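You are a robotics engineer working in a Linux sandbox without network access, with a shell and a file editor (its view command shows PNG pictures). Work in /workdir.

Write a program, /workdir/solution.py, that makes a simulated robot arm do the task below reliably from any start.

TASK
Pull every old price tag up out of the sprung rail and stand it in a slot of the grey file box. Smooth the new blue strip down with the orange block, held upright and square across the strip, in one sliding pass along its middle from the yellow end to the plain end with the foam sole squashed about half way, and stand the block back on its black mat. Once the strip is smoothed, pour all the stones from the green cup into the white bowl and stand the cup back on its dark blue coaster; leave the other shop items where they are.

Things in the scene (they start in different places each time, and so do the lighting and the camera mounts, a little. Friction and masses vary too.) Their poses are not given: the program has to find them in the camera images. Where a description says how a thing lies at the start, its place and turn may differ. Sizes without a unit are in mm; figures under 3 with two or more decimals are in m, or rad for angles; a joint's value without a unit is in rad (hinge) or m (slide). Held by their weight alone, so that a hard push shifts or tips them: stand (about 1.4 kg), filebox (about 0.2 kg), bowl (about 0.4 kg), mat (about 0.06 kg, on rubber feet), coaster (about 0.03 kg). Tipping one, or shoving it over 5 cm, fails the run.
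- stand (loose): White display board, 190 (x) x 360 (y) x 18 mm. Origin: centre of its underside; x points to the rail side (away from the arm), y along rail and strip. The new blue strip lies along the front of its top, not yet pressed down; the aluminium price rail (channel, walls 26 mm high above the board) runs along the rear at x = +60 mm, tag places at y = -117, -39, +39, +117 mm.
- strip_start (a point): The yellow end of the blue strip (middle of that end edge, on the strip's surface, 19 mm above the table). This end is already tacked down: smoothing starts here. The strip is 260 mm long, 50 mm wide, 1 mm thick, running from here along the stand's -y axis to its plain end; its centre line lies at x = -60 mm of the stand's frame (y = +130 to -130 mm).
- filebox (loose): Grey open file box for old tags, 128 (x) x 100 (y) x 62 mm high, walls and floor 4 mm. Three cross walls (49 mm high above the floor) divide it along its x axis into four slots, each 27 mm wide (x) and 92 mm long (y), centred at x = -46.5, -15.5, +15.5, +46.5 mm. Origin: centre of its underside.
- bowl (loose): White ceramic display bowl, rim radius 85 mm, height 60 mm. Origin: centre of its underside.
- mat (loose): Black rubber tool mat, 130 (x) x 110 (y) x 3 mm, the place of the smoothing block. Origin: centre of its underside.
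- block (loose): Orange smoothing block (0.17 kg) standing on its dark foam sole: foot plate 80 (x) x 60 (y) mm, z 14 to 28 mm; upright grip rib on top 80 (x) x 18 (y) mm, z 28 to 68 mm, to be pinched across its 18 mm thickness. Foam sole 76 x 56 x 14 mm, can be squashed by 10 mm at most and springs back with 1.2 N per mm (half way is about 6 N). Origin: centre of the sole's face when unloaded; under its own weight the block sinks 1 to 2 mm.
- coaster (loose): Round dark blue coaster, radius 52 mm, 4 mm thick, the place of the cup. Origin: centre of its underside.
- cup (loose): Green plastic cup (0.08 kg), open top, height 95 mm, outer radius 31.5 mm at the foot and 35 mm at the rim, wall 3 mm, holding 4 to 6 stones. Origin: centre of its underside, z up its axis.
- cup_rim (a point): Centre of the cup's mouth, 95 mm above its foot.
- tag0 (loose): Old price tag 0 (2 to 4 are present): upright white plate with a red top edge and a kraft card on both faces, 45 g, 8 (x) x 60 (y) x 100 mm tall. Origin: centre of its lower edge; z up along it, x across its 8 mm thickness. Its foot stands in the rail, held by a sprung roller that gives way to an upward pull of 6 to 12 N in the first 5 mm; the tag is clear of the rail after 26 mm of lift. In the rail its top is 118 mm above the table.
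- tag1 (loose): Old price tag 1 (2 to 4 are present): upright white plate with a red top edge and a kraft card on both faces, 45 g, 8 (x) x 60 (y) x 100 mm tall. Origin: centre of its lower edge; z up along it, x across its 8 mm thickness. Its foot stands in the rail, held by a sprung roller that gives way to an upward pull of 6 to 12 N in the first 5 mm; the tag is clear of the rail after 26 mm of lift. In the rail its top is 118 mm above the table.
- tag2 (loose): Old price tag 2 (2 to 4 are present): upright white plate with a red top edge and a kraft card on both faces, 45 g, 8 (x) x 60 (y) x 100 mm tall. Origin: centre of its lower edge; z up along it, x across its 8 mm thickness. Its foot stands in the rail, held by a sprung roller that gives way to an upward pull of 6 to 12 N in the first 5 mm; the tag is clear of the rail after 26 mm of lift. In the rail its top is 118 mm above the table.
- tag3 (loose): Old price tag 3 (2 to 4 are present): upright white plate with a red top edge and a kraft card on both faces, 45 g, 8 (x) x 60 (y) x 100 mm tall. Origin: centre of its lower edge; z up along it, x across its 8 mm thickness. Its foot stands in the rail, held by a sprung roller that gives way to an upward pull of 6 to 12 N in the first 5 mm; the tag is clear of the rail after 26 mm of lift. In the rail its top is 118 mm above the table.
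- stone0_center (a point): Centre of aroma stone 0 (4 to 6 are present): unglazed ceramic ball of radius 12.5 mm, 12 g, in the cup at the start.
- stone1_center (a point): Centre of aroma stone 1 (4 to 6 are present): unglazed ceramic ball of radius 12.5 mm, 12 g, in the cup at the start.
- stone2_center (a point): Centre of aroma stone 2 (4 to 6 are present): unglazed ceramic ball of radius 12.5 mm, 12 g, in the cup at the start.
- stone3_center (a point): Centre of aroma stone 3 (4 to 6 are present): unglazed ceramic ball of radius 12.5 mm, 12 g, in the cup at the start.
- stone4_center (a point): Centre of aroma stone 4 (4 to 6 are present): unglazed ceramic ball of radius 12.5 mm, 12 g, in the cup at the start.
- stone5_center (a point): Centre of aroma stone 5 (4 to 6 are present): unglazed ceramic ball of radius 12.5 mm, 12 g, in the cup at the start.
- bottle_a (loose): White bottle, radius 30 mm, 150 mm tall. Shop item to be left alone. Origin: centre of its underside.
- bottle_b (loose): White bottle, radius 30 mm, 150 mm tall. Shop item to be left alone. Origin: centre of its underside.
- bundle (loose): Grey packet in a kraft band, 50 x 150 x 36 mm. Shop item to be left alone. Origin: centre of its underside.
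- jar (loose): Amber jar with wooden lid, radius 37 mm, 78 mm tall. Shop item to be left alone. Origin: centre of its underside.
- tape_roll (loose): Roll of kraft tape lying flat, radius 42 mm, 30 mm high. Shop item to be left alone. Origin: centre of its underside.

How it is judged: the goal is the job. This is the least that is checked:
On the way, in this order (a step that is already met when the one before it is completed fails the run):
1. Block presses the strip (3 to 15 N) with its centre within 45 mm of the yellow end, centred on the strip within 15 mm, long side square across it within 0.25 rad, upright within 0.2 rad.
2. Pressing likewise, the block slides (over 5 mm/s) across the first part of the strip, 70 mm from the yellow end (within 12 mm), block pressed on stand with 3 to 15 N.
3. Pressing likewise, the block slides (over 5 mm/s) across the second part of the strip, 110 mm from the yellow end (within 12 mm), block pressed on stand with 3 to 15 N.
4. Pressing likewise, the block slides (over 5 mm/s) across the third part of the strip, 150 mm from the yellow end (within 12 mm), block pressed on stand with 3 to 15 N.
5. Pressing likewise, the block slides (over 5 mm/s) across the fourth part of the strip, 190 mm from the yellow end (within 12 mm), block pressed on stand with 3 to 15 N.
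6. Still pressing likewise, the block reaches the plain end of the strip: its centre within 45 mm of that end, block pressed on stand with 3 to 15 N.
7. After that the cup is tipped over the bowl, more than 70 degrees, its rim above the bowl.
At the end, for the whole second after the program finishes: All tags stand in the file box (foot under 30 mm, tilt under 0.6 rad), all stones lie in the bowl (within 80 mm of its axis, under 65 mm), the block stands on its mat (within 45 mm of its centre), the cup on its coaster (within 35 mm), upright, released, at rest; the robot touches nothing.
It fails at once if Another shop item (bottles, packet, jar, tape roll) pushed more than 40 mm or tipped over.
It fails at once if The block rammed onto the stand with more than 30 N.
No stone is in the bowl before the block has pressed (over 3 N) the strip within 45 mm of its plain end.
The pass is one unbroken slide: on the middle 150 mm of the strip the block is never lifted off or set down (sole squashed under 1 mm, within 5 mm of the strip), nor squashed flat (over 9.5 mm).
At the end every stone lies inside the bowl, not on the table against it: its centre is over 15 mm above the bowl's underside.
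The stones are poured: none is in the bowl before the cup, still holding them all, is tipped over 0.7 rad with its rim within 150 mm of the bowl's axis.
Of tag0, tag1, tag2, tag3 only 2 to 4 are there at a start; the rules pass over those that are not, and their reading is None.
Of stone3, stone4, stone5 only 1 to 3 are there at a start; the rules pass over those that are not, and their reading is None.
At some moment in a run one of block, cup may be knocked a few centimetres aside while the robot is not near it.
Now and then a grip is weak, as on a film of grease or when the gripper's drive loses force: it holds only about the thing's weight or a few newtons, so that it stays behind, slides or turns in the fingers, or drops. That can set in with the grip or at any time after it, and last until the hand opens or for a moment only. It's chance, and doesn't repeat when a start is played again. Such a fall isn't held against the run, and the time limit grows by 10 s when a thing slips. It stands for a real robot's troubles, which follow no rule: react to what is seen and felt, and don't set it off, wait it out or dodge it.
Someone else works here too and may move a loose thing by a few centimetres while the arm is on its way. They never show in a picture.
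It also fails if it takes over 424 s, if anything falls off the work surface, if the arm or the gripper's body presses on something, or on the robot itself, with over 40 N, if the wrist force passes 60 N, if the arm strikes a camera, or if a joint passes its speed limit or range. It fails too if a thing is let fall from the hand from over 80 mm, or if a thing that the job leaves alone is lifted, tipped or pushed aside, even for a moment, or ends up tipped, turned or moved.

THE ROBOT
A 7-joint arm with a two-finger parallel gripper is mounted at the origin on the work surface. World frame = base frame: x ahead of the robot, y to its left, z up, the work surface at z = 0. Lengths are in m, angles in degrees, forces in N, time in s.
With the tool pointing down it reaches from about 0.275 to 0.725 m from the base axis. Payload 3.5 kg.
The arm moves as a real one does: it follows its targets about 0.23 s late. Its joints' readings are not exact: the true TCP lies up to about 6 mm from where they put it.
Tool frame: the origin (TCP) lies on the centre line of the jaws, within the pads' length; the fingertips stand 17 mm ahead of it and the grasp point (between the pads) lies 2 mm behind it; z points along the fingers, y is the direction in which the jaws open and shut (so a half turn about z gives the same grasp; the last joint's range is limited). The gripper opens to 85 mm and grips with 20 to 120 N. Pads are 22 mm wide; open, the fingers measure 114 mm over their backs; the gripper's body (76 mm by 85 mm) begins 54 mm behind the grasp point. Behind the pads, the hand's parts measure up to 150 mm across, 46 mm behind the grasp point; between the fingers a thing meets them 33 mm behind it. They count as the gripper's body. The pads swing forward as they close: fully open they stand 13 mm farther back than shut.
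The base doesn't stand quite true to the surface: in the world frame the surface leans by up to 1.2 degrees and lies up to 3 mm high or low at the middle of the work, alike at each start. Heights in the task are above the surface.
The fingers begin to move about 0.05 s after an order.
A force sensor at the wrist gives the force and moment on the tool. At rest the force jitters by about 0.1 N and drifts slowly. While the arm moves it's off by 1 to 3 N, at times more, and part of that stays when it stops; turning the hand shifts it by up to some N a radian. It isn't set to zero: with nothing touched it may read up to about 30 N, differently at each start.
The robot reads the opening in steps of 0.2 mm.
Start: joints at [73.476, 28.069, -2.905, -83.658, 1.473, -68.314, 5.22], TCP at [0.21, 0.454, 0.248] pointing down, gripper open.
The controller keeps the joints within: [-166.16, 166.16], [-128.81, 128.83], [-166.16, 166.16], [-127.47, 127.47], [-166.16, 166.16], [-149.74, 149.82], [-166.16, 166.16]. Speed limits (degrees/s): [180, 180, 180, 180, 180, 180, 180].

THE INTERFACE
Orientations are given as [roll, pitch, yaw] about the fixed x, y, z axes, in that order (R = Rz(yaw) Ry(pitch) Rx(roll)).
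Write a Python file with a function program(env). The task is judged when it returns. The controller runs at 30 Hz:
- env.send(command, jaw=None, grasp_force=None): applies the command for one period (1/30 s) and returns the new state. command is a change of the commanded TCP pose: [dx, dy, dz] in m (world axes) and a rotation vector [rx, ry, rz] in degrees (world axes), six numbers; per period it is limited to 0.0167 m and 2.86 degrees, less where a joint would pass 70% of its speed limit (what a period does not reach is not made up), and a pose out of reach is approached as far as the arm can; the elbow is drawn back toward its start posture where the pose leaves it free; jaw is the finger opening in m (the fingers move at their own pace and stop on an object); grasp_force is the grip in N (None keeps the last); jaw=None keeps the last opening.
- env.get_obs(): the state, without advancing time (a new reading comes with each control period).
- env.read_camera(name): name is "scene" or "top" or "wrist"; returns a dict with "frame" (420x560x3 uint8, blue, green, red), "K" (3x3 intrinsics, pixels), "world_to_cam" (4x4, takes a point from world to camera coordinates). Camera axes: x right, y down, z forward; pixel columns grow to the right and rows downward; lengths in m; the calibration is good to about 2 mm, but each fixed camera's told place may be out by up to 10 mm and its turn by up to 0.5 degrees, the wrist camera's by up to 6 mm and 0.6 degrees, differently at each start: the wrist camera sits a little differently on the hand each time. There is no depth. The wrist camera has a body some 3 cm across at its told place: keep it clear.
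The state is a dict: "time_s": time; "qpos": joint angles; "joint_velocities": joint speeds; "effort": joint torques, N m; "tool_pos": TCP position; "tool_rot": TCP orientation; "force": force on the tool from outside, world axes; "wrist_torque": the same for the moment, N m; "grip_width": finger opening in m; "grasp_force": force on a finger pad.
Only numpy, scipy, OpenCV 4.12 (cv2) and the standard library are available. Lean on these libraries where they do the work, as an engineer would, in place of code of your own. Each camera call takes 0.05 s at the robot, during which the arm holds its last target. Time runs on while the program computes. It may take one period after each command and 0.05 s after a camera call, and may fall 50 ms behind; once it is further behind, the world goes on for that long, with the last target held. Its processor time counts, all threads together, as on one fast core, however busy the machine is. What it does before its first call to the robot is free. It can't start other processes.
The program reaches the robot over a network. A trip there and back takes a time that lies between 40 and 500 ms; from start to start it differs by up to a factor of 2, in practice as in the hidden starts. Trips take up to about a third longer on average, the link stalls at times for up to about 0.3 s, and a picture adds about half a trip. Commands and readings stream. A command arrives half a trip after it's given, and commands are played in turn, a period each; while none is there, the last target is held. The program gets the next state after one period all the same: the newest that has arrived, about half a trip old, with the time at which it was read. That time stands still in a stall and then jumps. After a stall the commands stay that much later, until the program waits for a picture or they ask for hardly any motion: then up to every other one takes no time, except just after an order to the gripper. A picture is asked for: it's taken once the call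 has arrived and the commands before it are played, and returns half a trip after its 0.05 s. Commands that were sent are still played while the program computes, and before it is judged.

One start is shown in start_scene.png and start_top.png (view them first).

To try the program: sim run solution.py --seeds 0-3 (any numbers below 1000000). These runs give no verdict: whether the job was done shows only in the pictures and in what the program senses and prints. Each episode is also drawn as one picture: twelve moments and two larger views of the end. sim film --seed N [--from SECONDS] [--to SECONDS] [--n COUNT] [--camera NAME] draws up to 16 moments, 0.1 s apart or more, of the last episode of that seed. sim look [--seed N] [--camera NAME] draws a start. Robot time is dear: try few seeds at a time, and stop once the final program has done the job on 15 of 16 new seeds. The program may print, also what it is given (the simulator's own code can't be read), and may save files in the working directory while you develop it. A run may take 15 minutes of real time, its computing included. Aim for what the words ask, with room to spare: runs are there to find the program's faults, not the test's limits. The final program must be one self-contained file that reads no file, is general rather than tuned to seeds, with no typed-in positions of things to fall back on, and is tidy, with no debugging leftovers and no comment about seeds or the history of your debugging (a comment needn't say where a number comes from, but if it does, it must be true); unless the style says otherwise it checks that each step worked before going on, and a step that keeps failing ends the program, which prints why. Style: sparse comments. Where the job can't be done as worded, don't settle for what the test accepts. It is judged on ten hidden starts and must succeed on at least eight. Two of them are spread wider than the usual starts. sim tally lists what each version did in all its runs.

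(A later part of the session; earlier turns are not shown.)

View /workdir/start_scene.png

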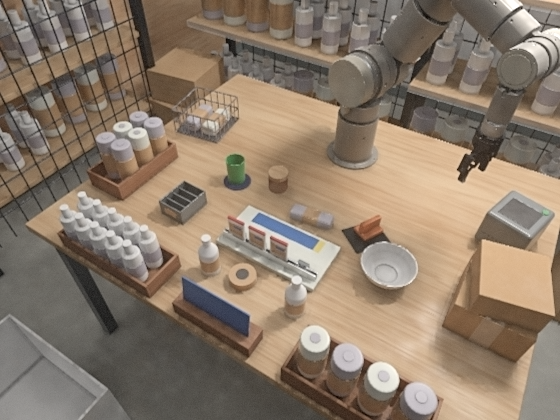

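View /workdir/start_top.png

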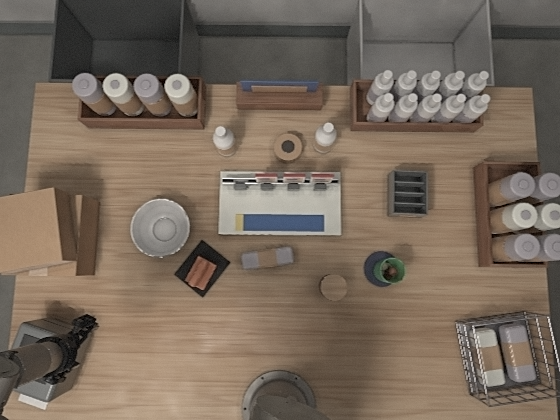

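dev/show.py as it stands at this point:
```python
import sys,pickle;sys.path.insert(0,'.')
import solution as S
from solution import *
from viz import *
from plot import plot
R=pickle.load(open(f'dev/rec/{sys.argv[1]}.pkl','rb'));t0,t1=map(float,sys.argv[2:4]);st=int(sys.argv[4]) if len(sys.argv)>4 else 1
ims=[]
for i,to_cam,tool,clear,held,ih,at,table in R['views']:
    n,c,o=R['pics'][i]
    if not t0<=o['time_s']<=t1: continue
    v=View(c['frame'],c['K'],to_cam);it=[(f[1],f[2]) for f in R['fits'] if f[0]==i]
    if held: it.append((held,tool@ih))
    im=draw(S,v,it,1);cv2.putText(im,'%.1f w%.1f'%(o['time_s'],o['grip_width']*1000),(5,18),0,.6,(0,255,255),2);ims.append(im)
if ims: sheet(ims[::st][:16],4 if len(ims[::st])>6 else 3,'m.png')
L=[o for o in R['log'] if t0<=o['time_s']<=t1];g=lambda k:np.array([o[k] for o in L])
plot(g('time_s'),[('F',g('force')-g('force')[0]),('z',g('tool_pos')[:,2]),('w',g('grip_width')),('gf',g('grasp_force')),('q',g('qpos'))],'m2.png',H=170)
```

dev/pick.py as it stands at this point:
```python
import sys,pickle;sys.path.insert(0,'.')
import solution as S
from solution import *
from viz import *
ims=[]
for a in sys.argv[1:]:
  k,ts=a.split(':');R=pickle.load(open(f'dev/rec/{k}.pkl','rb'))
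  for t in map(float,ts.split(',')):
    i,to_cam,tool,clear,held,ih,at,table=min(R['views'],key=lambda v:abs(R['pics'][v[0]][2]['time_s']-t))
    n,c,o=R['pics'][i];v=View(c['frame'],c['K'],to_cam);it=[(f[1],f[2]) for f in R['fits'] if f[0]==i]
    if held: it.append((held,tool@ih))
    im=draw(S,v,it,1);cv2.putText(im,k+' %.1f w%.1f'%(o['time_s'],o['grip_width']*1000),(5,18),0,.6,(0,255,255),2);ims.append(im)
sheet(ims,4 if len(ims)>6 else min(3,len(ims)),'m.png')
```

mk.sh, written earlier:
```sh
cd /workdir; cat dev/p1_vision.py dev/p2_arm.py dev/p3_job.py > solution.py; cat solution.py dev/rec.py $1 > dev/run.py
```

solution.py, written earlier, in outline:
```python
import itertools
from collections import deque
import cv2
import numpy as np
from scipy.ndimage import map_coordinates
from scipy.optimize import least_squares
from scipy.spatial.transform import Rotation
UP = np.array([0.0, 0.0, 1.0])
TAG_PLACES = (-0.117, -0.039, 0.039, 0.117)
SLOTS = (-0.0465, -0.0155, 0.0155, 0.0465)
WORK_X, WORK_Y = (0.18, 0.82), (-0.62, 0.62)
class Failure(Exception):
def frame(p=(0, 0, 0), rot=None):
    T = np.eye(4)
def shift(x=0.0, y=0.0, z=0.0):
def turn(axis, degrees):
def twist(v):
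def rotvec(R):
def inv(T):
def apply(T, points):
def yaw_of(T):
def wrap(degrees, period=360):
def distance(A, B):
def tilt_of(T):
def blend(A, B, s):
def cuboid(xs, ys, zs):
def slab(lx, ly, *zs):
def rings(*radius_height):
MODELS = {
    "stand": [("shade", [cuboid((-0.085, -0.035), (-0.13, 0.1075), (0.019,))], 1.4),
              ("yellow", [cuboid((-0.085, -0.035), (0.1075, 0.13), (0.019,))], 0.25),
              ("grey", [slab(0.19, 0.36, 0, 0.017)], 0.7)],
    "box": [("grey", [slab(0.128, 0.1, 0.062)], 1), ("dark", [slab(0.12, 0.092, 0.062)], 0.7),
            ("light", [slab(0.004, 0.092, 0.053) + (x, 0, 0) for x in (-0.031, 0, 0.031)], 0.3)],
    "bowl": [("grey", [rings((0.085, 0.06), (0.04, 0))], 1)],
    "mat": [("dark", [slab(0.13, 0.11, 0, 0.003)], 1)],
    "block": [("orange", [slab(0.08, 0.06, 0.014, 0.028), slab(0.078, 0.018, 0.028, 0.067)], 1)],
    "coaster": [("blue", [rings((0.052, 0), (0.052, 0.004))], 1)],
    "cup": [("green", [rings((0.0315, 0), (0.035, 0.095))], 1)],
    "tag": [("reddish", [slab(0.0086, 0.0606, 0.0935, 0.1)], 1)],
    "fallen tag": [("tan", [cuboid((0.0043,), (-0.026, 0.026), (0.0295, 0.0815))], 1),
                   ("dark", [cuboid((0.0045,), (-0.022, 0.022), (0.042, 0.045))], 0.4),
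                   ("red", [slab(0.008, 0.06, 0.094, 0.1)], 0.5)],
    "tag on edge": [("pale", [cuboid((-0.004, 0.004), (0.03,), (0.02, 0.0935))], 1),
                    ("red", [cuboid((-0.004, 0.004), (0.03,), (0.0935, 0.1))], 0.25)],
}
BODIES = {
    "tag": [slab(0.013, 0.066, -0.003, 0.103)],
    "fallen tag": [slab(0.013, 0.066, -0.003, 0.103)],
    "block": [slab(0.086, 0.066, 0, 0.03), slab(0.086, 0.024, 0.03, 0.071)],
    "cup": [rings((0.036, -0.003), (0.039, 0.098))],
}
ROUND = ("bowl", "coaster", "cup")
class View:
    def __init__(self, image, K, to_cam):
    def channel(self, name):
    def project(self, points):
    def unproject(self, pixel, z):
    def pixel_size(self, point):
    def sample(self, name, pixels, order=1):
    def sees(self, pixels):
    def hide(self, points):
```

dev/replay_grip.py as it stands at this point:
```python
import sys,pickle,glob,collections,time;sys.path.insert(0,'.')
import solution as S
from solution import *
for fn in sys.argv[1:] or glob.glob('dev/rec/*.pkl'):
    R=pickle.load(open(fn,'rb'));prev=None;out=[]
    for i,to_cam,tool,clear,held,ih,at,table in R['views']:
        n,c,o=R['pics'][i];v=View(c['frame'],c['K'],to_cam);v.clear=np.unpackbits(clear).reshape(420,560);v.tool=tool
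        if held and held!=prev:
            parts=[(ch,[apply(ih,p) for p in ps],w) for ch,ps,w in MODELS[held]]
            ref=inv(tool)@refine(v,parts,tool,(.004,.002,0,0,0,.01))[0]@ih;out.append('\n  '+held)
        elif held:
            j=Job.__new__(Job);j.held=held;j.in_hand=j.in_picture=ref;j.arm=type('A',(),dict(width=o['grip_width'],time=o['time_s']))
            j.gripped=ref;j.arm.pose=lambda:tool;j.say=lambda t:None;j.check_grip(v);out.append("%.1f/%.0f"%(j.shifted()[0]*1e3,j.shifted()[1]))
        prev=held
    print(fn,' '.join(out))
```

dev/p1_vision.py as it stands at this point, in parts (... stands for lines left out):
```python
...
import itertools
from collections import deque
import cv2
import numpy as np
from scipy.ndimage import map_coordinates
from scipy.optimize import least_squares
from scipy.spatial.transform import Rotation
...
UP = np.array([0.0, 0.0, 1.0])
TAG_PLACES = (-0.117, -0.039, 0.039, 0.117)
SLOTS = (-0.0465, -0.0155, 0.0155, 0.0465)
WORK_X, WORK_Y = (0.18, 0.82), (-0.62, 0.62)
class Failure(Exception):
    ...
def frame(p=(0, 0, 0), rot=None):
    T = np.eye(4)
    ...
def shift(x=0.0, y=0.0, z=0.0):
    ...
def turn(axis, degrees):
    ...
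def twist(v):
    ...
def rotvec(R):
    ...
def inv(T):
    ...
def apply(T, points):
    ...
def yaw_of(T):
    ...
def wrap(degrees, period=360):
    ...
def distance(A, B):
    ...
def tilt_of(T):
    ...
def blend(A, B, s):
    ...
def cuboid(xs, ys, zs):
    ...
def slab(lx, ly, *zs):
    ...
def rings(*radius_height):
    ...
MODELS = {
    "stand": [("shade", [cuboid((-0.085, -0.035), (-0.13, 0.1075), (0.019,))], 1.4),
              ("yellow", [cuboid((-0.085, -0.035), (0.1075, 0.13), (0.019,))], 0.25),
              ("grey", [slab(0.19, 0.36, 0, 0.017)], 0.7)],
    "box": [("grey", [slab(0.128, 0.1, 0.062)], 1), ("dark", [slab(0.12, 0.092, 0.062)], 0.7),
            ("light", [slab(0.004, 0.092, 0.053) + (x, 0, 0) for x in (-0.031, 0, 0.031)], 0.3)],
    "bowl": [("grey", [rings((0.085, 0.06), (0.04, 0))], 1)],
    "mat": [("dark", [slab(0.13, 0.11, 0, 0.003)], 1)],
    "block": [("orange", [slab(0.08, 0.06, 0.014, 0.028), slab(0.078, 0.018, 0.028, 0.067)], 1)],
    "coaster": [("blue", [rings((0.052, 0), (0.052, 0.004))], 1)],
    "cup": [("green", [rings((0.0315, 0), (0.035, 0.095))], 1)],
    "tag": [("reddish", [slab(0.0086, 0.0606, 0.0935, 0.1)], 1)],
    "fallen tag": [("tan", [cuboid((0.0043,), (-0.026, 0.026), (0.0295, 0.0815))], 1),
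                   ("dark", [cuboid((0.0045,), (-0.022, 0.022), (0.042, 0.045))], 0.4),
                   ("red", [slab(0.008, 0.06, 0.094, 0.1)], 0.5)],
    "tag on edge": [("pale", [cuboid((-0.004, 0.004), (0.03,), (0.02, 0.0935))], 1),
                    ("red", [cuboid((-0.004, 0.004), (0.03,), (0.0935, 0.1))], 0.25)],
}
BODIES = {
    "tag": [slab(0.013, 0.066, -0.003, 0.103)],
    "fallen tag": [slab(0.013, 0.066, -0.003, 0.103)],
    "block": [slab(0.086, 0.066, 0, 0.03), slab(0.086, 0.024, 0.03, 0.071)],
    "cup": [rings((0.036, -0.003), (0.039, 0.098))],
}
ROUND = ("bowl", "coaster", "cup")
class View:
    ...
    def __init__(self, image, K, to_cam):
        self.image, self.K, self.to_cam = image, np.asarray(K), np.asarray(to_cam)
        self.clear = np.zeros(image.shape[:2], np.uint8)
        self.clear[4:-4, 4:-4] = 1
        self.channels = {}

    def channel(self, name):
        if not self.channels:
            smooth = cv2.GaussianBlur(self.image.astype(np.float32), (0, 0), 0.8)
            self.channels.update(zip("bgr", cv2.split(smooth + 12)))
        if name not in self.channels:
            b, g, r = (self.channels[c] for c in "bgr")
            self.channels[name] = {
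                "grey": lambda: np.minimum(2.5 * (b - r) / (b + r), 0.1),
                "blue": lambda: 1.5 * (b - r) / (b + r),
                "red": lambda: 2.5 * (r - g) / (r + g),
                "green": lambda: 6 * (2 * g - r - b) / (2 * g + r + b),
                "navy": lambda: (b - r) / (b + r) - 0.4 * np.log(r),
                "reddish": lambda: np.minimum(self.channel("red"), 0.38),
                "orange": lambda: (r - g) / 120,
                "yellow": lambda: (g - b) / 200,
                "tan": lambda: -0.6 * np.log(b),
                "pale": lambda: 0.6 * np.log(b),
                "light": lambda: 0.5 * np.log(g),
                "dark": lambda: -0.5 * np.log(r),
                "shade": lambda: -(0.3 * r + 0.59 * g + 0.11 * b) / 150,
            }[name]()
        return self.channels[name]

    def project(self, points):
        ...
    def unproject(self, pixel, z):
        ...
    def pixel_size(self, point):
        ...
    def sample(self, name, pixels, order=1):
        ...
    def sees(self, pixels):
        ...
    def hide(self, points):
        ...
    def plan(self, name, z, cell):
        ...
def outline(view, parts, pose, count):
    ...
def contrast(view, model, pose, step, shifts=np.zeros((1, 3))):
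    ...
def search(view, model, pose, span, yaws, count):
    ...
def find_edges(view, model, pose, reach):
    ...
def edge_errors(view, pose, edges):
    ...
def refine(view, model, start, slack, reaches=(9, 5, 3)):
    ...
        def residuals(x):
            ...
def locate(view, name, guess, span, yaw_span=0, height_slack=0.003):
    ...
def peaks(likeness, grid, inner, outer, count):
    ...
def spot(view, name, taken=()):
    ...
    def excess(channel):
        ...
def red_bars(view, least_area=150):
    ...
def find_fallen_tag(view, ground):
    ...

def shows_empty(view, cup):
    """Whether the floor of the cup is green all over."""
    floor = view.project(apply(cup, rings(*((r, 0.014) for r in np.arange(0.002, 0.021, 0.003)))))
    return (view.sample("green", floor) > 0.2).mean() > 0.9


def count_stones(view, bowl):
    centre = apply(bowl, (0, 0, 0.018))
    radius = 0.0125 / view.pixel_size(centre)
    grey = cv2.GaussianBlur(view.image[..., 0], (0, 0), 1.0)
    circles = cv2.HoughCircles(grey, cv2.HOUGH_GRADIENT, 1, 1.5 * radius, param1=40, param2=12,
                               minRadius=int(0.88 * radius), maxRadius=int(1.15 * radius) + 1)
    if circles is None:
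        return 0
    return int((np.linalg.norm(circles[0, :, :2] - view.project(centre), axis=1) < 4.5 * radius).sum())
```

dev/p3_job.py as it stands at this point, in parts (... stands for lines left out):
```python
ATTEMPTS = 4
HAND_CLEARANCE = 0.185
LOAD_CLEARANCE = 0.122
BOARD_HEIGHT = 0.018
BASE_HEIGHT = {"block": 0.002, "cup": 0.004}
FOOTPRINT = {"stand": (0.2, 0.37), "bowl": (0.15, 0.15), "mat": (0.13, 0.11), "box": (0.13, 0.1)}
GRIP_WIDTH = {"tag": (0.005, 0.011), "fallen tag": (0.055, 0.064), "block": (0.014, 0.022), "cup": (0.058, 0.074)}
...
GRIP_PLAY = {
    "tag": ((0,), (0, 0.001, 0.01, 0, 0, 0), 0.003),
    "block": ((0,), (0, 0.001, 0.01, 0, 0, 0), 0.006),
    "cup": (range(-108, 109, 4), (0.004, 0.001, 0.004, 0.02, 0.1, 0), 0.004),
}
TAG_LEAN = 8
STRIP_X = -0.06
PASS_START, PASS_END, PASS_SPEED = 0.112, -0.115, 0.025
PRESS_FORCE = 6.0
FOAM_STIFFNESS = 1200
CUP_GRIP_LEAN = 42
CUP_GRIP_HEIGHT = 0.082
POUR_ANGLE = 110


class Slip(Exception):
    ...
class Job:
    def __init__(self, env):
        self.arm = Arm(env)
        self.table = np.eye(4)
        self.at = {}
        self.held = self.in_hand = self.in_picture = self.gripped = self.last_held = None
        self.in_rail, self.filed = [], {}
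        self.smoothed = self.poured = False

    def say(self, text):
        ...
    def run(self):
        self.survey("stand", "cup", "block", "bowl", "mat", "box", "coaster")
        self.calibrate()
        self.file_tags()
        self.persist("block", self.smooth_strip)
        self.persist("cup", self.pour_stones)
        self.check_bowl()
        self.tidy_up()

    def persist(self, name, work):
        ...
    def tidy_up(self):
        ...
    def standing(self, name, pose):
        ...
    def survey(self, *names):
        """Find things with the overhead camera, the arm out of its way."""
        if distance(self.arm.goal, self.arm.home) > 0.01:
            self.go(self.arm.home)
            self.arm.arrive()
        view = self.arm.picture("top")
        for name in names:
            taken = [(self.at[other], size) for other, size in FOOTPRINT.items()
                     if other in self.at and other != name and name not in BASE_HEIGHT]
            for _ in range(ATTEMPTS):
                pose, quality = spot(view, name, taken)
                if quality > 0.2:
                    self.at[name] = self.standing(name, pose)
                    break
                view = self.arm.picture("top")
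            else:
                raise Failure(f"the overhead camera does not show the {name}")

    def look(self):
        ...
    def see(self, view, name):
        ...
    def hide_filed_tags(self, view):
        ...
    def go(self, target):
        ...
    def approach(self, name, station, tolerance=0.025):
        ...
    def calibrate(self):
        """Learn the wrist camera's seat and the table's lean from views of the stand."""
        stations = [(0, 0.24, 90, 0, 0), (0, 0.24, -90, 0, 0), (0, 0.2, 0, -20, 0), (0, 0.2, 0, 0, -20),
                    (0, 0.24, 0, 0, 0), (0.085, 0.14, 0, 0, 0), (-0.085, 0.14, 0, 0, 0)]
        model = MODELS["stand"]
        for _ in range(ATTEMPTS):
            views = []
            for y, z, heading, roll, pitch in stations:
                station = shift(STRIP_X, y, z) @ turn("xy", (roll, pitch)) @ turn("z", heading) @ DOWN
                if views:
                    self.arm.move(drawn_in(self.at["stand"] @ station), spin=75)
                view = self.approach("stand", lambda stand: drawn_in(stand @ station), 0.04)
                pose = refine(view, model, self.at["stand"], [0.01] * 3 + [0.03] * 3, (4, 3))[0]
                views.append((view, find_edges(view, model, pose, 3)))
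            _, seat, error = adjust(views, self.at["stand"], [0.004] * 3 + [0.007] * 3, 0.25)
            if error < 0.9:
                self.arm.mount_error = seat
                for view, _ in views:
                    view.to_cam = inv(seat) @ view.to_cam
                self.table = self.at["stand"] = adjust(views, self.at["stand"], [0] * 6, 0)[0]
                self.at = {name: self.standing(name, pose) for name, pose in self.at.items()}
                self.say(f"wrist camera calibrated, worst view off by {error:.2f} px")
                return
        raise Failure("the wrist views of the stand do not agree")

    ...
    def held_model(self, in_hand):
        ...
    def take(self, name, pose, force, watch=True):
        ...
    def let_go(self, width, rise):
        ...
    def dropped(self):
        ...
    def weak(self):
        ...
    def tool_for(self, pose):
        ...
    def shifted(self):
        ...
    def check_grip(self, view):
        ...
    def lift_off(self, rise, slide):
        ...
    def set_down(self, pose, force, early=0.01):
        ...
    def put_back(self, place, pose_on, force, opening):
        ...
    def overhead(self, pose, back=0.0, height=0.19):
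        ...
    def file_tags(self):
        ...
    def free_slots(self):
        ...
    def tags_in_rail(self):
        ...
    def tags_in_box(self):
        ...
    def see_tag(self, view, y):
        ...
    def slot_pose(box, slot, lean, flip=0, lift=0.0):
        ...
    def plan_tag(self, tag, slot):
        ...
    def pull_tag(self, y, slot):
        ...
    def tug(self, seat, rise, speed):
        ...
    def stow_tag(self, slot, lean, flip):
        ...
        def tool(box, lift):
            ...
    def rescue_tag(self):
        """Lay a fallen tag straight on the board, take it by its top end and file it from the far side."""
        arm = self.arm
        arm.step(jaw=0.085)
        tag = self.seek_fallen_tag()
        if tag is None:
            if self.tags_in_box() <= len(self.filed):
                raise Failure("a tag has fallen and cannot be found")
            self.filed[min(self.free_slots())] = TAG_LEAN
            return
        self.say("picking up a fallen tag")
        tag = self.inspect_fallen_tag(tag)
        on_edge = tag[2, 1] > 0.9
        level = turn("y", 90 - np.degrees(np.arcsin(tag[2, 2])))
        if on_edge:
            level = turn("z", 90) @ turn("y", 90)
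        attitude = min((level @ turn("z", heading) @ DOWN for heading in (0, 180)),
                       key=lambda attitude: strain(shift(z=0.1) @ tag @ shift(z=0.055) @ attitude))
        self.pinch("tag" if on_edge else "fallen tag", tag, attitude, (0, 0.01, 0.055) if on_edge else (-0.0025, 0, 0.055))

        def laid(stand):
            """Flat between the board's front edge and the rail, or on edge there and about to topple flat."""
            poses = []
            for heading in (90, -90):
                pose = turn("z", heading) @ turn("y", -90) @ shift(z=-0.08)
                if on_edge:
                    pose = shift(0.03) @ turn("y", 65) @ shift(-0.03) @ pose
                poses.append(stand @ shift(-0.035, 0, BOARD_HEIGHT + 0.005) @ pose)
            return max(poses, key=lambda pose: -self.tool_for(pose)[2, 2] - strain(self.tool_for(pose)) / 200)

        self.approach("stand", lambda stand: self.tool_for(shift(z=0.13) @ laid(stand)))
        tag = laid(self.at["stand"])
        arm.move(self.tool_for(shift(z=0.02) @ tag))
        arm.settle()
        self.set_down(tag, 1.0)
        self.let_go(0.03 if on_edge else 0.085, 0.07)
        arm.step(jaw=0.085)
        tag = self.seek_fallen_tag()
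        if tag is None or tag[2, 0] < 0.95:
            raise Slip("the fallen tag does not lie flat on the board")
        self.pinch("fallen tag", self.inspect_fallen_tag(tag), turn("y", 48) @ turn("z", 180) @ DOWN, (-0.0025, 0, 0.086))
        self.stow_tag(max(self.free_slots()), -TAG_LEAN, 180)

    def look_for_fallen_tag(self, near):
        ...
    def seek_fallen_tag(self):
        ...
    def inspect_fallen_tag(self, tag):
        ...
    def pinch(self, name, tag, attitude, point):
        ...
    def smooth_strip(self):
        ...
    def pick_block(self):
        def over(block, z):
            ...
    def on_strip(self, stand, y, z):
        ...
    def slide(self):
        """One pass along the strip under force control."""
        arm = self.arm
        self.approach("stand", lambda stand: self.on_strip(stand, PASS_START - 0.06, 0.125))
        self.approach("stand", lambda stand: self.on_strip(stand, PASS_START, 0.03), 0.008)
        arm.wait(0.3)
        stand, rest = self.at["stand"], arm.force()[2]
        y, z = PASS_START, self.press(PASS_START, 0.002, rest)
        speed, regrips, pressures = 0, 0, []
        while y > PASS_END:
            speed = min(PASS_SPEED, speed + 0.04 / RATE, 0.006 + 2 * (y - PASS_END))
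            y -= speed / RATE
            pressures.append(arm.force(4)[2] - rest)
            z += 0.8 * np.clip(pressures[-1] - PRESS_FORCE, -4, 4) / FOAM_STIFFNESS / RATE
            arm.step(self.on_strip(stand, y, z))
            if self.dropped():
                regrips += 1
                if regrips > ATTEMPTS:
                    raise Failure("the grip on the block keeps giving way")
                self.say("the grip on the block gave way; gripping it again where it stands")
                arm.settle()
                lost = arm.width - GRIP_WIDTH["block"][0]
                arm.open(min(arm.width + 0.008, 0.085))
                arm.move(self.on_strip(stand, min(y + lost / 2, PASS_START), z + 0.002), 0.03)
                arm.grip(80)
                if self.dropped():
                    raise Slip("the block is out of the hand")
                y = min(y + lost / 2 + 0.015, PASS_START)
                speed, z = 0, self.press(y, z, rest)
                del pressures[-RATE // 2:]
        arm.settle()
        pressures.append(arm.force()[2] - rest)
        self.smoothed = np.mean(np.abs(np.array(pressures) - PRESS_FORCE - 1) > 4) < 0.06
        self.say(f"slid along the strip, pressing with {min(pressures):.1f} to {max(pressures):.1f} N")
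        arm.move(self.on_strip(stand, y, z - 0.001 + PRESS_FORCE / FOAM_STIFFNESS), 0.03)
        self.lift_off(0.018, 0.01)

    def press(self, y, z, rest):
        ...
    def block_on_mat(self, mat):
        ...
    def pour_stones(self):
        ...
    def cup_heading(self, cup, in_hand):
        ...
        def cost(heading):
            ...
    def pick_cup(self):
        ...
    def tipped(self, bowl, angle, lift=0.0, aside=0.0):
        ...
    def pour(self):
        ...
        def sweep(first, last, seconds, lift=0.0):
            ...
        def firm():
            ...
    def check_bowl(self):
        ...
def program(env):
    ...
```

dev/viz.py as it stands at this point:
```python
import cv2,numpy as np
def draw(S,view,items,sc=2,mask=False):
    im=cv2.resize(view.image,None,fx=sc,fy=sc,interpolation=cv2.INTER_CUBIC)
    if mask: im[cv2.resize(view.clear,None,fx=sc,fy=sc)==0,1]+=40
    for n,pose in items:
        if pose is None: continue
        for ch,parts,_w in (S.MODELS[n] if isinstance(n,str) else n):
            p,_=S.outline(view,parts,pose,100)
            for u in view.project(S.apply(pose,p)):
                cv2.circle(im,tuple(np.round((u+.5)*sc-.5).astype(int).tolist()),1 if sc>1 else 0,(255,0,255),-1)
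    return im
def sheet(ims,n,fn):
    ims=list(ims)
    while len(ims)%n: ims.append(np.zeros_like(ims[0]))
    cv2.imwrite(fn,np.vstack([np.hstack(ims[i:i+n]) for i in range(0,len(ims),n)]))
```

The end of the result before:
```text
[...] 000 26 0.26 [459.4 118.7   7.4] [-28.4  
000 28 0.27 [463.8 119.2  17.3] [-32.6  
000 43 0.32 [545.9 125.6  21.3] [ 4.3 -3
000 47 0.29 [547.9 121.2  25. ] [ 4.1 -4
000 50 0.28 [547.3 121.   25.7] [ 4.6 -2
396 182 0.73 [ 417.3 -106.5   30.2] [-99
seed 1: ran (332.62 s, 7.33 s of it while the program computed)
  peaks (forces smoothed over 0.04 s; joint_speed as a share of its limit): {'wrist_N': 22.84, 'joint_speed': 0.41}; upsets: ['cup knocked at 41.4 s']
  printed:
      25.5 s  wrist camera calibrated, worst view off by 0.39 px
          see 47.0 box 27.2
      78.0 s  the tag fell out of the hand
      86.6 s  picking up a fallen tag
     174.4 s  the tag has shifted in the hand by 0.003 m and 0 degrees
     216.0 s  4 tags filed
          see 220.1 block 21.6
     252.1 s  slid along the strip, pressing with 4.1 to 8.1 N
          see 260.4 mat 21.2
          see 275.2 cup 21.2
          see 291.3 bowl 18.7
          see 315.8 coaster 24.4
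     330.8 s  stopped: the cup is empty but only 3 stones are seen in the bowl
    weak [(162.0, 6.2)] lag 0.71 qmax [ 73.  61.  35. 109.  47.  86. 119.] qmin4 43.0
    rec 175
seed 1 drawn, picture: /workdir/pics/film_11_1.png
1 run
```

```bash
cd /workdir; python3 dev/show.py 175 76 152; cp m.png m3.png; python3 dev/show.py 175 238 256; python3 dev/pick.py 175:216,291,296,303,326,330
```

View /workdir/m3.png

View /workdir/m.png

View /workdir/m2.png

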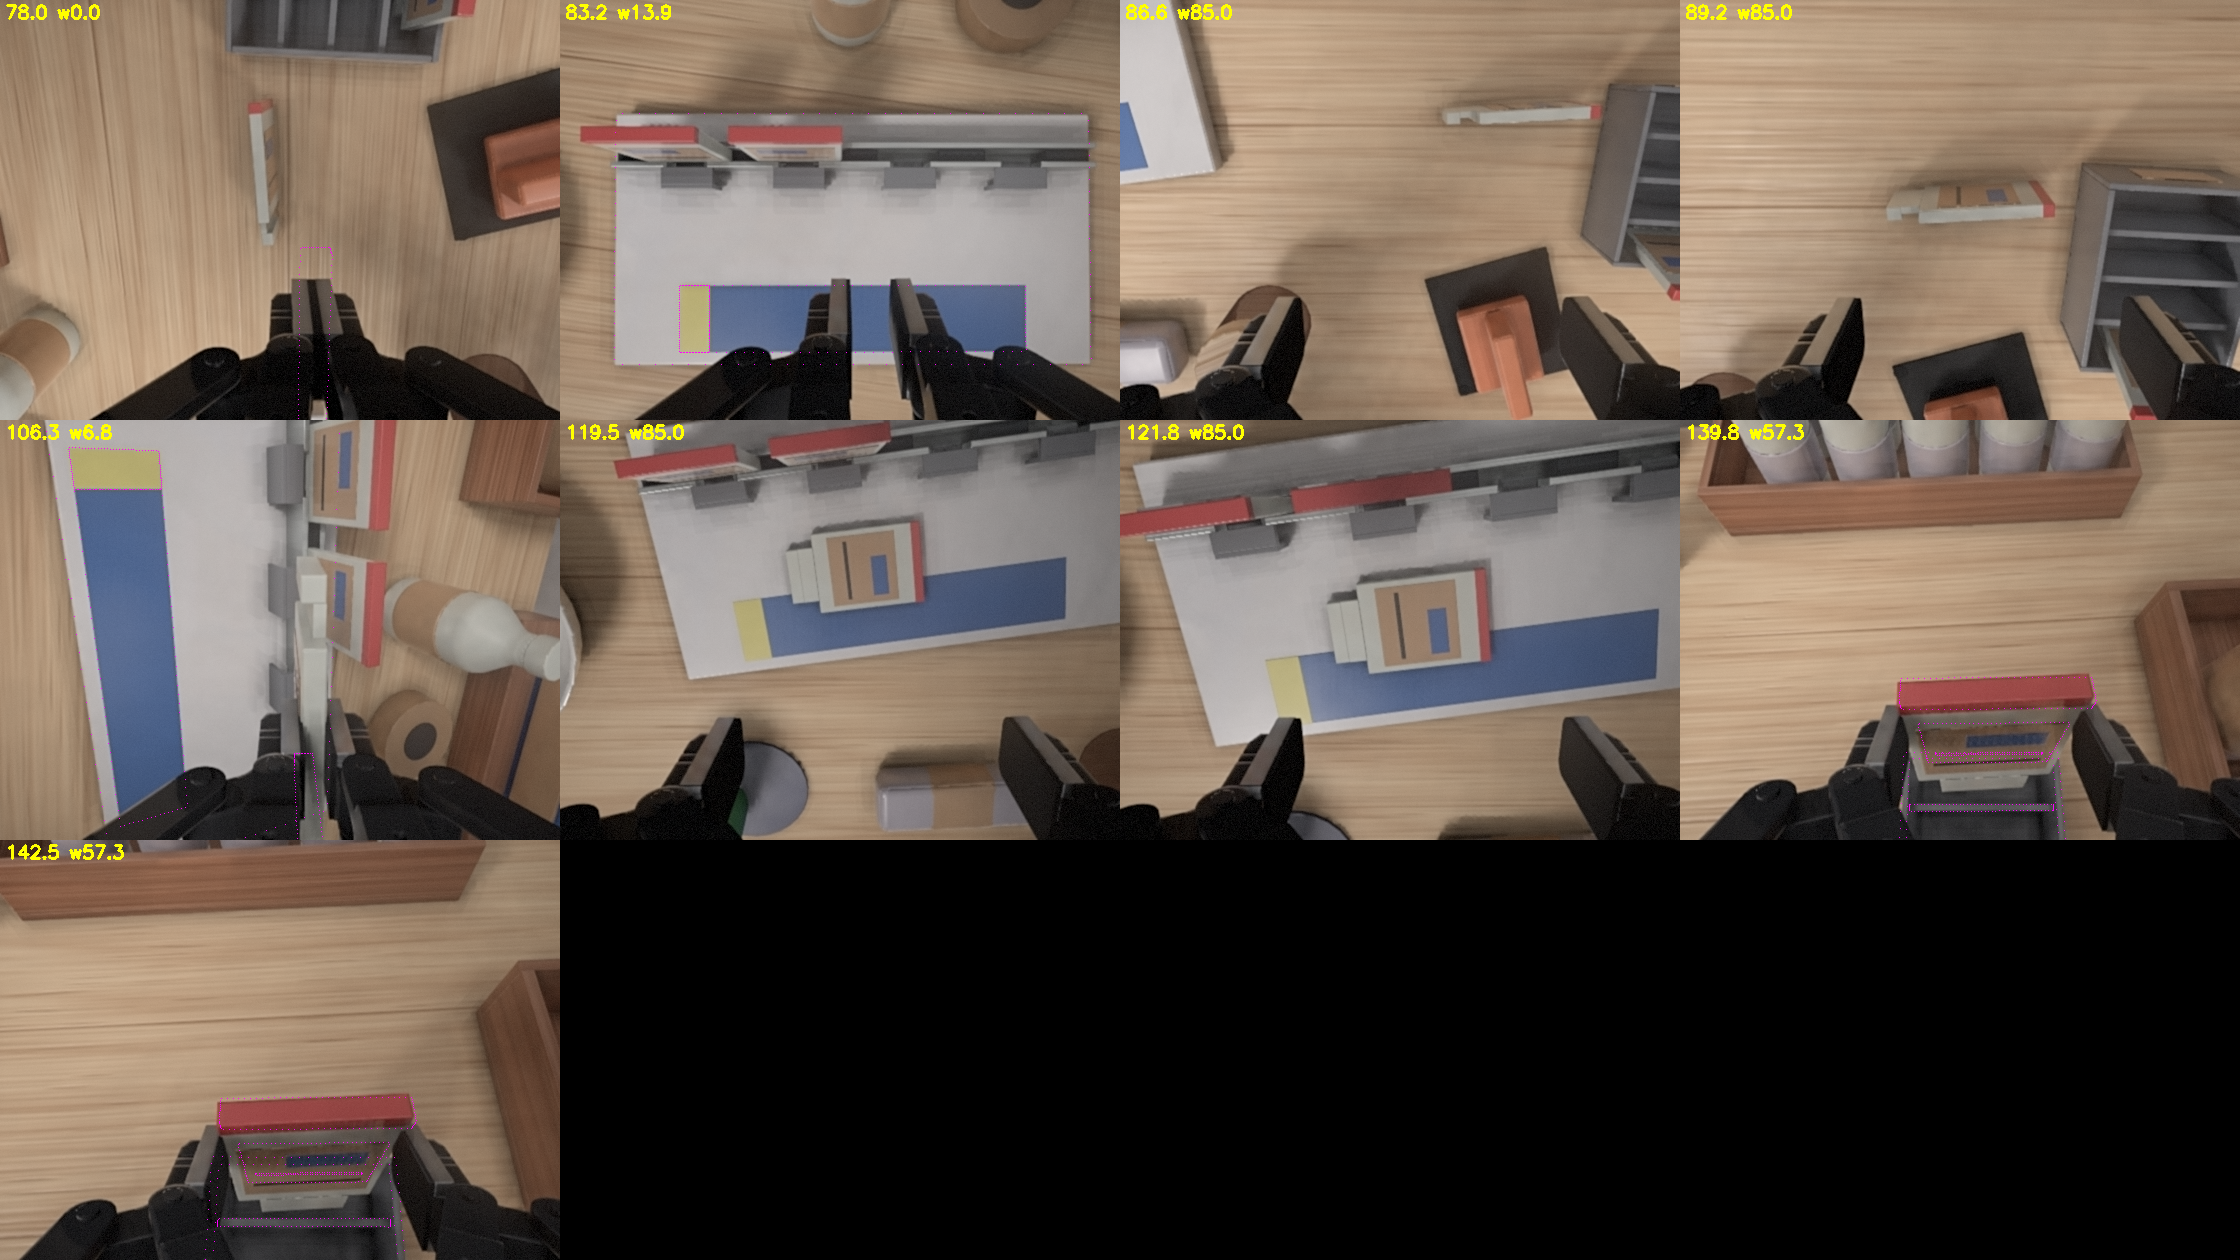

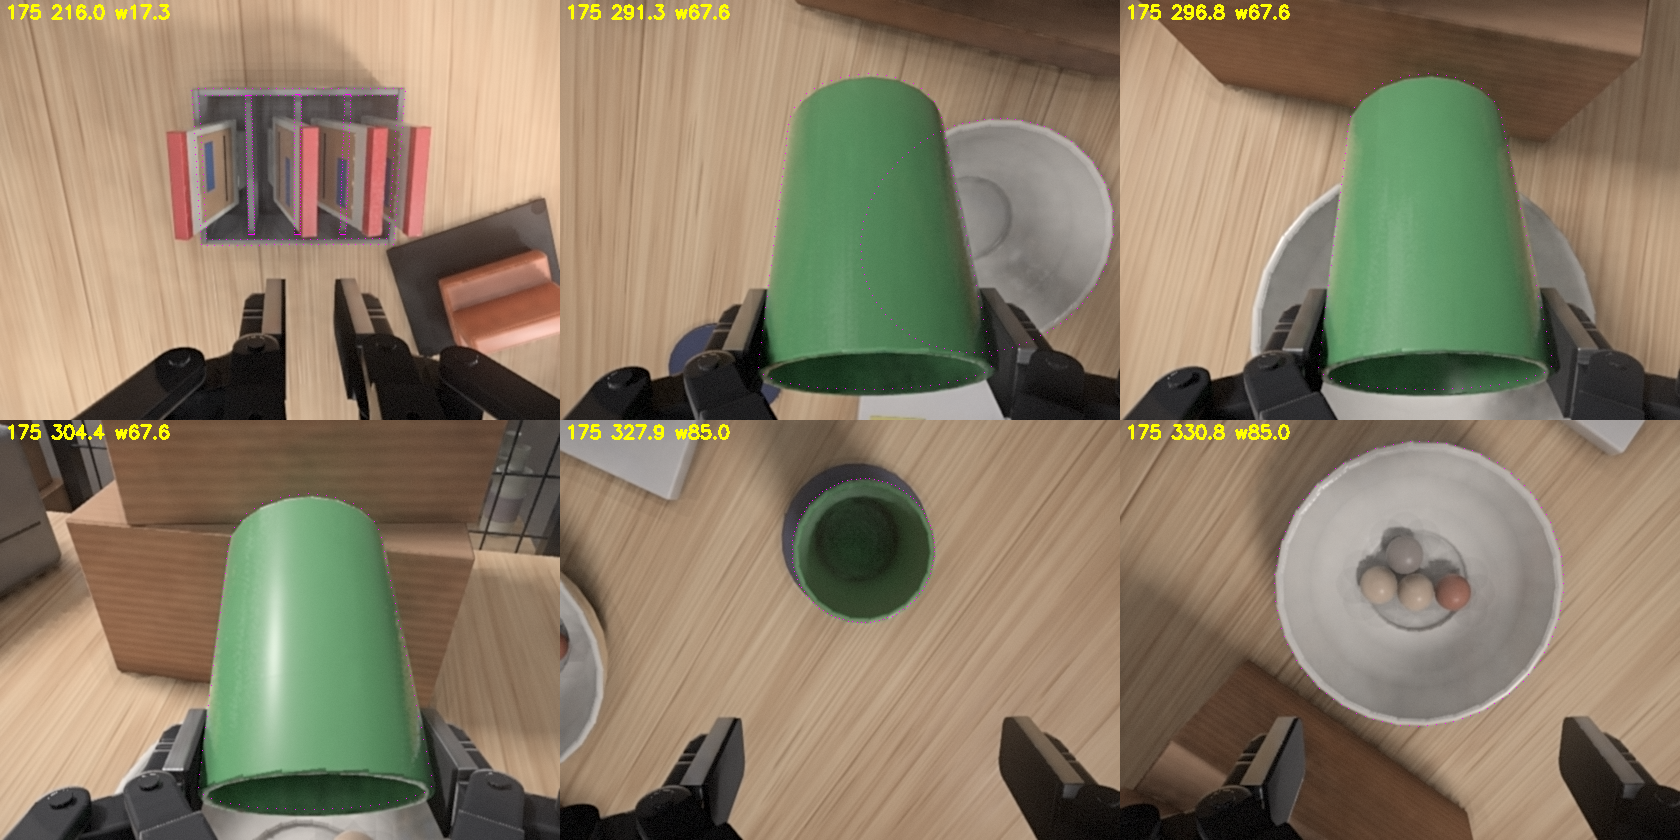

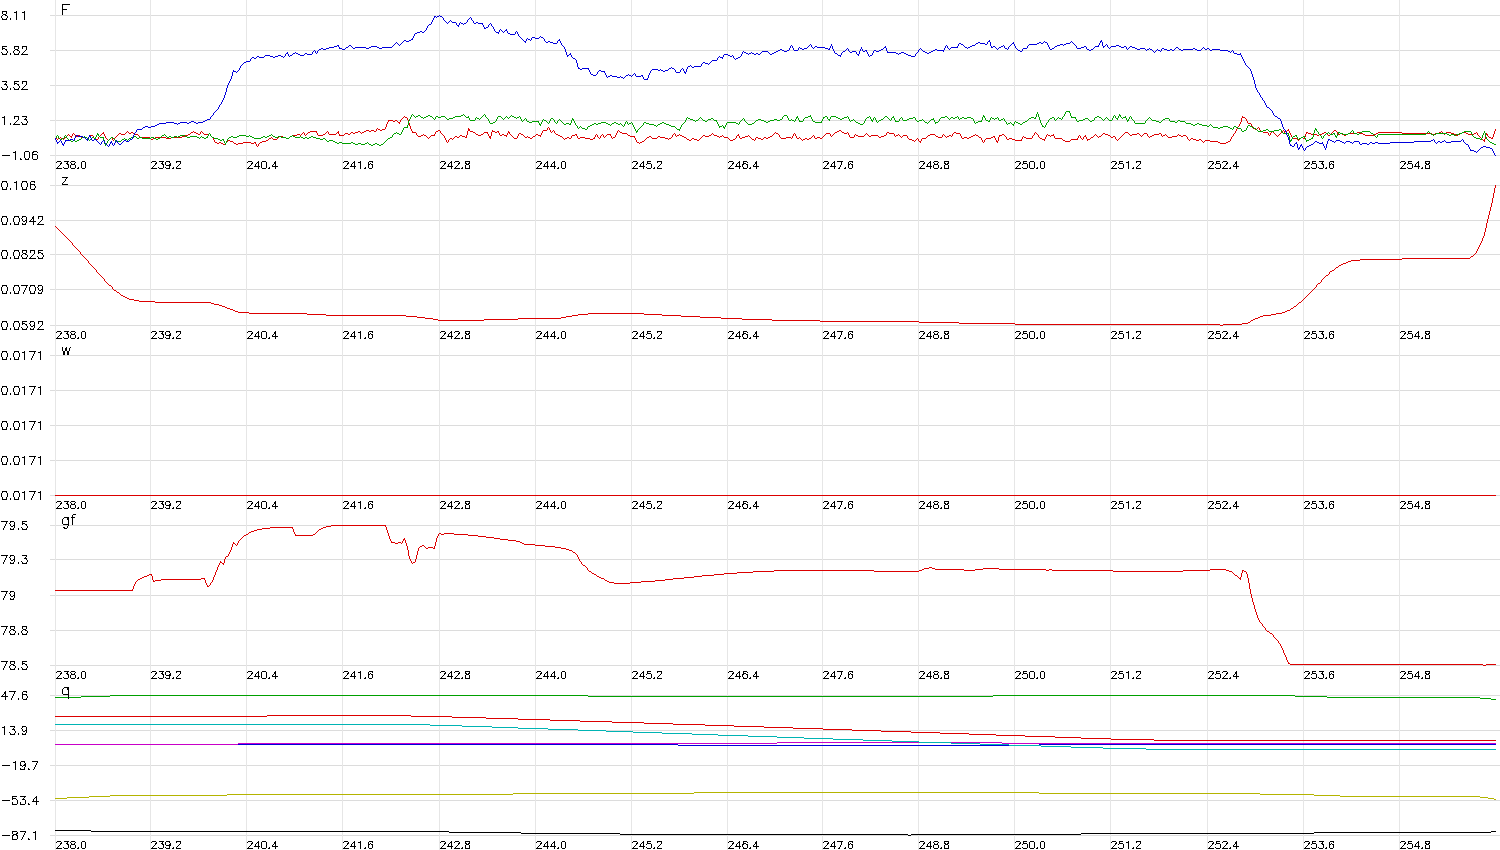

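```bash
cd /workdir; cat > dev/stones.py <<'E'
import sys,pickle,glob,time;sys.path.insert(0,'.')
from solution import *
from viz import sheet
D=[]
for fn in sorted(glob.glob('dev/rec/*.pkl')):
    R=pickle.load(open(fn,'rb'));held={v[0]:v[4] for v in R['views']}
    f=[f for f in R['fits'] if f[1]=='bowl' and not held[f[0]]]
    if f: i,name,pose,m,to_cam,clear=f[-1];c=R['pics'][i][1];D.append((fn,View(c['frame'],c['K'],to_cam),pose))
ims=[]
for fn,v,p in D:
    u=v.project(apply(p,(0,0,.018))).astype(int);im=cv2.getRectSubPix(v.image,(260,260),(float(u[0]),float(u[1])));cv2.putText(im,fn[-7:-4]+' %d'%count_stones(v,p),(5,20),0,.7,(255,0,0),2);ims.append(im)
sheet(ims,7,'m.png')
for p1,p2 in itertools.product((15,25,40),(.5,.65,.8)):
    out=[]
    for fn,v,p in D:
        c=apply(p,(0,0,.018));r=.0125/v.pixel_size(c);n=[]
        for ch in (v.image[...,0],v.image[...,2]):
            cs=cv2.HoughCircles(cv2.GaussianBlur(ch,(0,0),1),cv2.HOUGH_GRADIENT_ALT,1,1.5*r,param1=p1*4,param2=p2,minRadius=int(.85*r),maxRadius=int(1.15*r)+1)
            if cs is not None:
                for u in cs[0,:,:2]:
                    if np.linalg.norm(u-v.project(c))<4.5*r and all(np.linalg.norm(u-w)>1.5*r for w in n): n.append(u)
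        out.append(len(n))
    print(p1,p2,out)
E
python3 dev/stones.py
```

```text
15 0.5 [5, 4, 5, 2, 3]
15 0.65 [5, 4, 5, 2, 3]
15 0.8 [4, 2, 5, 2, 3]
25 0.5 [4, 3, 5, 2, 3]
25 0.65 [4, 3, 5, 2, 3]
25 0.8 [4, 1, 5, 2, 3]
40 0.5 [4, 3, 5, 2, 3]
40 0.65 [4, 3, 5, 2, 3]
40 0.8 [4, 1, 5, 2, 3]
```

```bash
cd /workdir; python3 - <<'E'
s=open('dev/p1_vision.py').read()
a=s.index('def count_stones')
s=s[:a]+'''def count_stones(view, bowl):
    """Count the places in the bowl that are ringed by edges at a stone's radius."""
    centre = apply(bowl, (0, 0, 0.018))
    radius = 0.0125 / view.pixel_size(centre)
    slopes = [cv2.Sobel(view.channel(c), -1, 1, 0) + 1j * cv2.Sobel(view.channel(c), -1, 0, 1) for c in "bgr"]
    edges = sum(slope ** 2 for slope in slopes)
    edges /= np.abs(edges) + 1500
    ticks = np.arange(-int(radius) - 3, int(radius) + 4)
    spokes = ticks + 1j * ticks[:, None]
    weight = np.exp(-(np.abs(spokes) - radius) ** 2 / 2)
    ring = weight / weight.sum() * np.exp(2j * np.angle(spokes))
    score = cv2.filter2D(edges.real.copy(), -1, ring.real.copy()) + cv2.filter2D(edges.imag.copy(), -1, ring.imag.copy())
    pixels = np.dstack(np.indices(score.shape)[::-1])
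    score[np.linalg.norm(pixels - view.project(centre), axis=2) > 4.5 * radius] = 0
    stones = 0
    while score.max() > 0.36:
        stones += 1
        score[np.linalg.norm(pixels - pixels.reshape(-1, 2)[score.argmax()], axis=2) < 1.6 * radius] = 0
    return stones
'''
s=s.replace('''        if not self.channels:
            smooth = cv2.GaussianBlur(self.image.astype(np.float32), (0, 0), 0.8)
            self.channels.update(zip("bgr", cv2.split(smooth + 12)))
''','').replace('''        self.channels = {}
''','''        self.channels = dict(zip("bgr", cv2.split(cv2.GaussianBlur(image.astype(np.float32), (0, 0), 0.8) + 12)))
''').replace("self.image, self.K, self.to_cam = image, np.asarray(K), np.asarray(to_cam)","self.K, self.to_cam = np.asarray(K), np.asarray(to_cam)")
open('dev/p1_vision.py','w').write(s)
s=open('dev/p3_job.py').read()
s=s.replace('''        self.check_bowl()
        self.tidy_up()''','''        self.tidy_up()
        self.check_bowl()''')
s=s.replace('''            z += 0.8 * np.clip(pressures[-1] - PRESS_FORCE, -4, 4) / FOAM_STIFFNESS / RATE''','''            excess = np.clip(pressures[-1] - PRESS_FORCE, -4, 4)
            z += 0.6 * (excess - np.clip(excess, -0.5, 0.5)) / FOAM_STIFFNESS / RATE''').replace("PRESS_FORCE = 6.0","PRESS_FORCE = 6.2")
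s=s.replace("        self.table = np.eye(4)\n","        self.table = self.overhead_error = np.eye(4)\n")
s=s.replace("self.at[name] = self.standing(name, pose)\n                    break","self.at[name] = self.standing(name, self.overhead_error @ pose)\n                    break")
s=s.replace('''        model = MODELS["stand"]
''','''        model, from_above = MODELS["stand"], self.at["stand"]
''').replace('''                self.at = {name: self.standing(name, pose) for name, pose in self.at.items()}
''','''                self.overhead_error = frame(np.clip((self.table - from_above)[:3, 3], -0.022, 0.022))
                self.at = {name: self.standing(name, self.overhead_error @ pose) for name, pose in self.at.items()}
                self.at["stand"] = self.table
''').replace('self.table = self.at["stand"] = adjust','self.table = adjust')
s=s.replace('''        self.stow_tag(max(self.free_slots()), -TAG_LEAN, 180)''','''        slot = max(self.free_slots())
        self.approach("box", lambda box: drawn_in(self.tool_for(
            self.slot_pose(box, slot, 0, 180, 0.125) @ shift(0.13) @ turn("y", -TAG_LEAN))))
        self.stow_tag(slot, -TAG_LEAN, 180)''')
open('dev/p3_job.py','w').write(s)
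s=open('dev/viz.py').read()
s=s.replace("import cv2,numpy as np\n","""import cv2,numpy as np,sys
_S=sys.modules.get('solution') or sys.modules['p1_vision'];_i=_S.View.__init__
def _n(s,im,*a): _i(s,im,*a);s.image=im
_S.View.__init__=_n
""");open('dev/viz.py','w').write(s)
s=open('dev/stones.py').read()
s=s[:s.index('for p1,p2')]+'''import inspect,solution
src=inspect.getsource(count_stones).replace("while score.max() > 0.36:","L=[]\\n    for _ in range(7):\\n        L.append(round(float(score.max()),2))").replace("return stones","return L");exec(src)
for fn,v,p in D: print(fn,count_stones(v,p))
''';open('dev/stones.py','w').write(s)
E
sh dev/mk.sh; python3 dev/stones.py
```

```text
dev/rec/148.pkl [0.66, 0.63, 0.58, 0.55, 0.4, 0.18, 0.16]
dev/rec/175.pkl [0.62, 0.61, 0.57, 0.51, 0.24, 0.2, 0.13]
dev/rec/288.pkl [0.7, 0.65, 0.61, 0.59, 0.52, 0.34, 0.19]
dev/rec/396.pkl [0.74, 0.6, 0.58, 0.48, 0.26, 0.25, 0.19]
dev/rec/746.pkl [0.69, 0.65, 0.65, 0.59, 0.54, 0.28, 0.2]
```

```bash
cd /workdir; sed -i 's/m > 0.012/m > 0.02/' dev/rec.py; sh dev/mk.sh; sim run dev/run.py --seeds 8-13
```

```text
seed 8: ran (203.92 s, 5.16 s of it while the program computed)
  peaks (forces smoothed over 0.04 s; joint_speed as a share of its limit): {'wrist_N': 14.64, 'joint_speed': 0.4}; upsets: ['cup knocked at 16.1 s', 'bowl was moved 16 mm at 91.6 s']
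  printed:
      24.5 s  wrist camera calibrated, worst view off by 0.40 px
      83.2 s  2 tags filed
     120.1 s  slid along the strip, pressing with 5.8 to 7.9 N
          see 140.8 cup 28.0
     202.1 s  the cup is empty and 4 stones are seen in the bowl
     202.1 s  done
    weak [] lag 0.64 qmax [ 73.  86.  39. 111.  47.  83. 141.] qmin4 44.0
    rec 978
seed 9: ran (221.05 s, 5.83 s of it while the program computed)
  peaks (forces smoothed over 0.04 s; joint_speed as a share of its limit): {'wrist_N': 14.57, 'joint_speed': 0.39}; upsets: ['cup knocked at 40.5 s', 'bowl was moved 22 mm at 181.0 s']
  printed:
      24.1 s  wrist camera calibrated, worst view off by 0.32 px
     110.5 s  3 tags filed
     143.4 s  slid along the strip, pressing with 4.8 to 7.8 N
          see 163.2 cup 46.8
          see 219.3 bowl 21.6
     219.3 s  the cup is empty and 4 stones are seen in the bowl
     219.3 s  done
    weak [] lag 0.57 qmax [ 73.  61.  35. 107.  47.  87. 118.] qmin4 41.0
    rec 435
seed 10: ran (232.15 s, 5.92 s of it while the program computed)
  peaks (forces smoothed over 0.04 s; joint_speed as a share of its limit): {'wrist_N': 14.82, 'joint_speed': 0.39}; upsets: ['block knocked at 16.8 s']
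  printed:
      25.8 s  wrist camera calibrated, worst view off by 0.36 px
     115.3 s  3 tags filed
     150.6 s  slid along the strip, pressing with 5.1 to 7.8 N
     230.3 s  the cup is empty and 5 stones are seen in the bowl
     230.3 s  done
    weak [] lag 0.7 qmax [ 73.  59.  37. 122.  51.  83. 124.] qmin4 44.0
    rec 086
seed 11: ran (251.2 s, 6.08 s of it while the program computed)
  peaks (forces smoothed over 0.04 s; joint_speed as a share of its limit): {'wrist_N': 13.05, 'joint_speed': 0.39}; upsets: ['cup knocked at 24.0 s']
  printed:
      24.4 s  wrist camera calibrated, worst view off by 0.46 px
     134.9 s  4 tags filed
     168.5 s  slid along the strip, pressing with 5.1 to 7.2 N
     249.5 s  the cup is empty and 5 stones are seen in the bowl
     249.5 s  done
    weak [(114.1, 2.8)] lag 0.61 qmax [ 73.  86.  38. 117.  50. 100. 135.] qmin4 23.0
    rec 390
seed 12: ran (210.96 s, 5.38 s of it while the program computed)
  peaks (forces smoothed over 0.04 s; joint_speed as a share of its limit): {'wrist_N': 22.03, 'joint_speed': 0.4}; upsets: ['block knocked at 15.6 s']
  printed:
      26.7 s  wrist camera calibrated, worst view off by 0.37 px
      92.0 s  2 tags filed
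     112.2 s  the block has shifted in the hand by 0.008 m and 0 degrees
     128.0 s  slid along the strip, pressing with 4.9 to 6.5 N
     136.3 s  the block has shifted in the hand by 0.008 m and 0 degrees
     209.2 s  the cup is empty and 5 stones are seen in the bowl
     209.2 s  done
    weak [] lag 0.77 qmax [ 73.  64.  38. 105.  42.  97. 116.] qmin4 25.0
    rec 089
seed 13: ran (216.58 s, 5.49 s of it while the program computed)
  peaks (forces smoothed over 0.04 s; joint_speed as a share of its limit): {'wrist_N': 10.37, 'joint_speed': 0.39}; upsets: ['block knocked at 50.0 s', 'bowl was moved 32 mm at 58.0 s']
  printed:
      23.0 s  wrist camera calibrated, worst view off by 0.29 px
     105.7 s  3 tags filed
     138.0 s  slid along the strip, pressing with 5.4 to 7.7 N
          see 172.0 bowl 34.3
     214.9 s  the cup is empty and 4 stones are seen in the bowl
     214.9 s  done
    weak [] lag 0.52 qmax [ 73.  85.  36. 116.  48.  87. 138.] qmin4 42.0
    rec 352
seed 8 drawn, picture: /workdir/pics/film_17_8.png
seed 9 drawn, picture: /workdir/pics/film_17_9.png
seed 10 drawn, picture: /workdir/pics/film_17_10.png
seed 11 drawn, picture: /workdir/pics/film_17_11.png
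seed 12 drawn, picture: /workdir/pics/film_17_12.png
seed 13 drawn, picture: /workdir/pics/film_17_13.png
6 run
```

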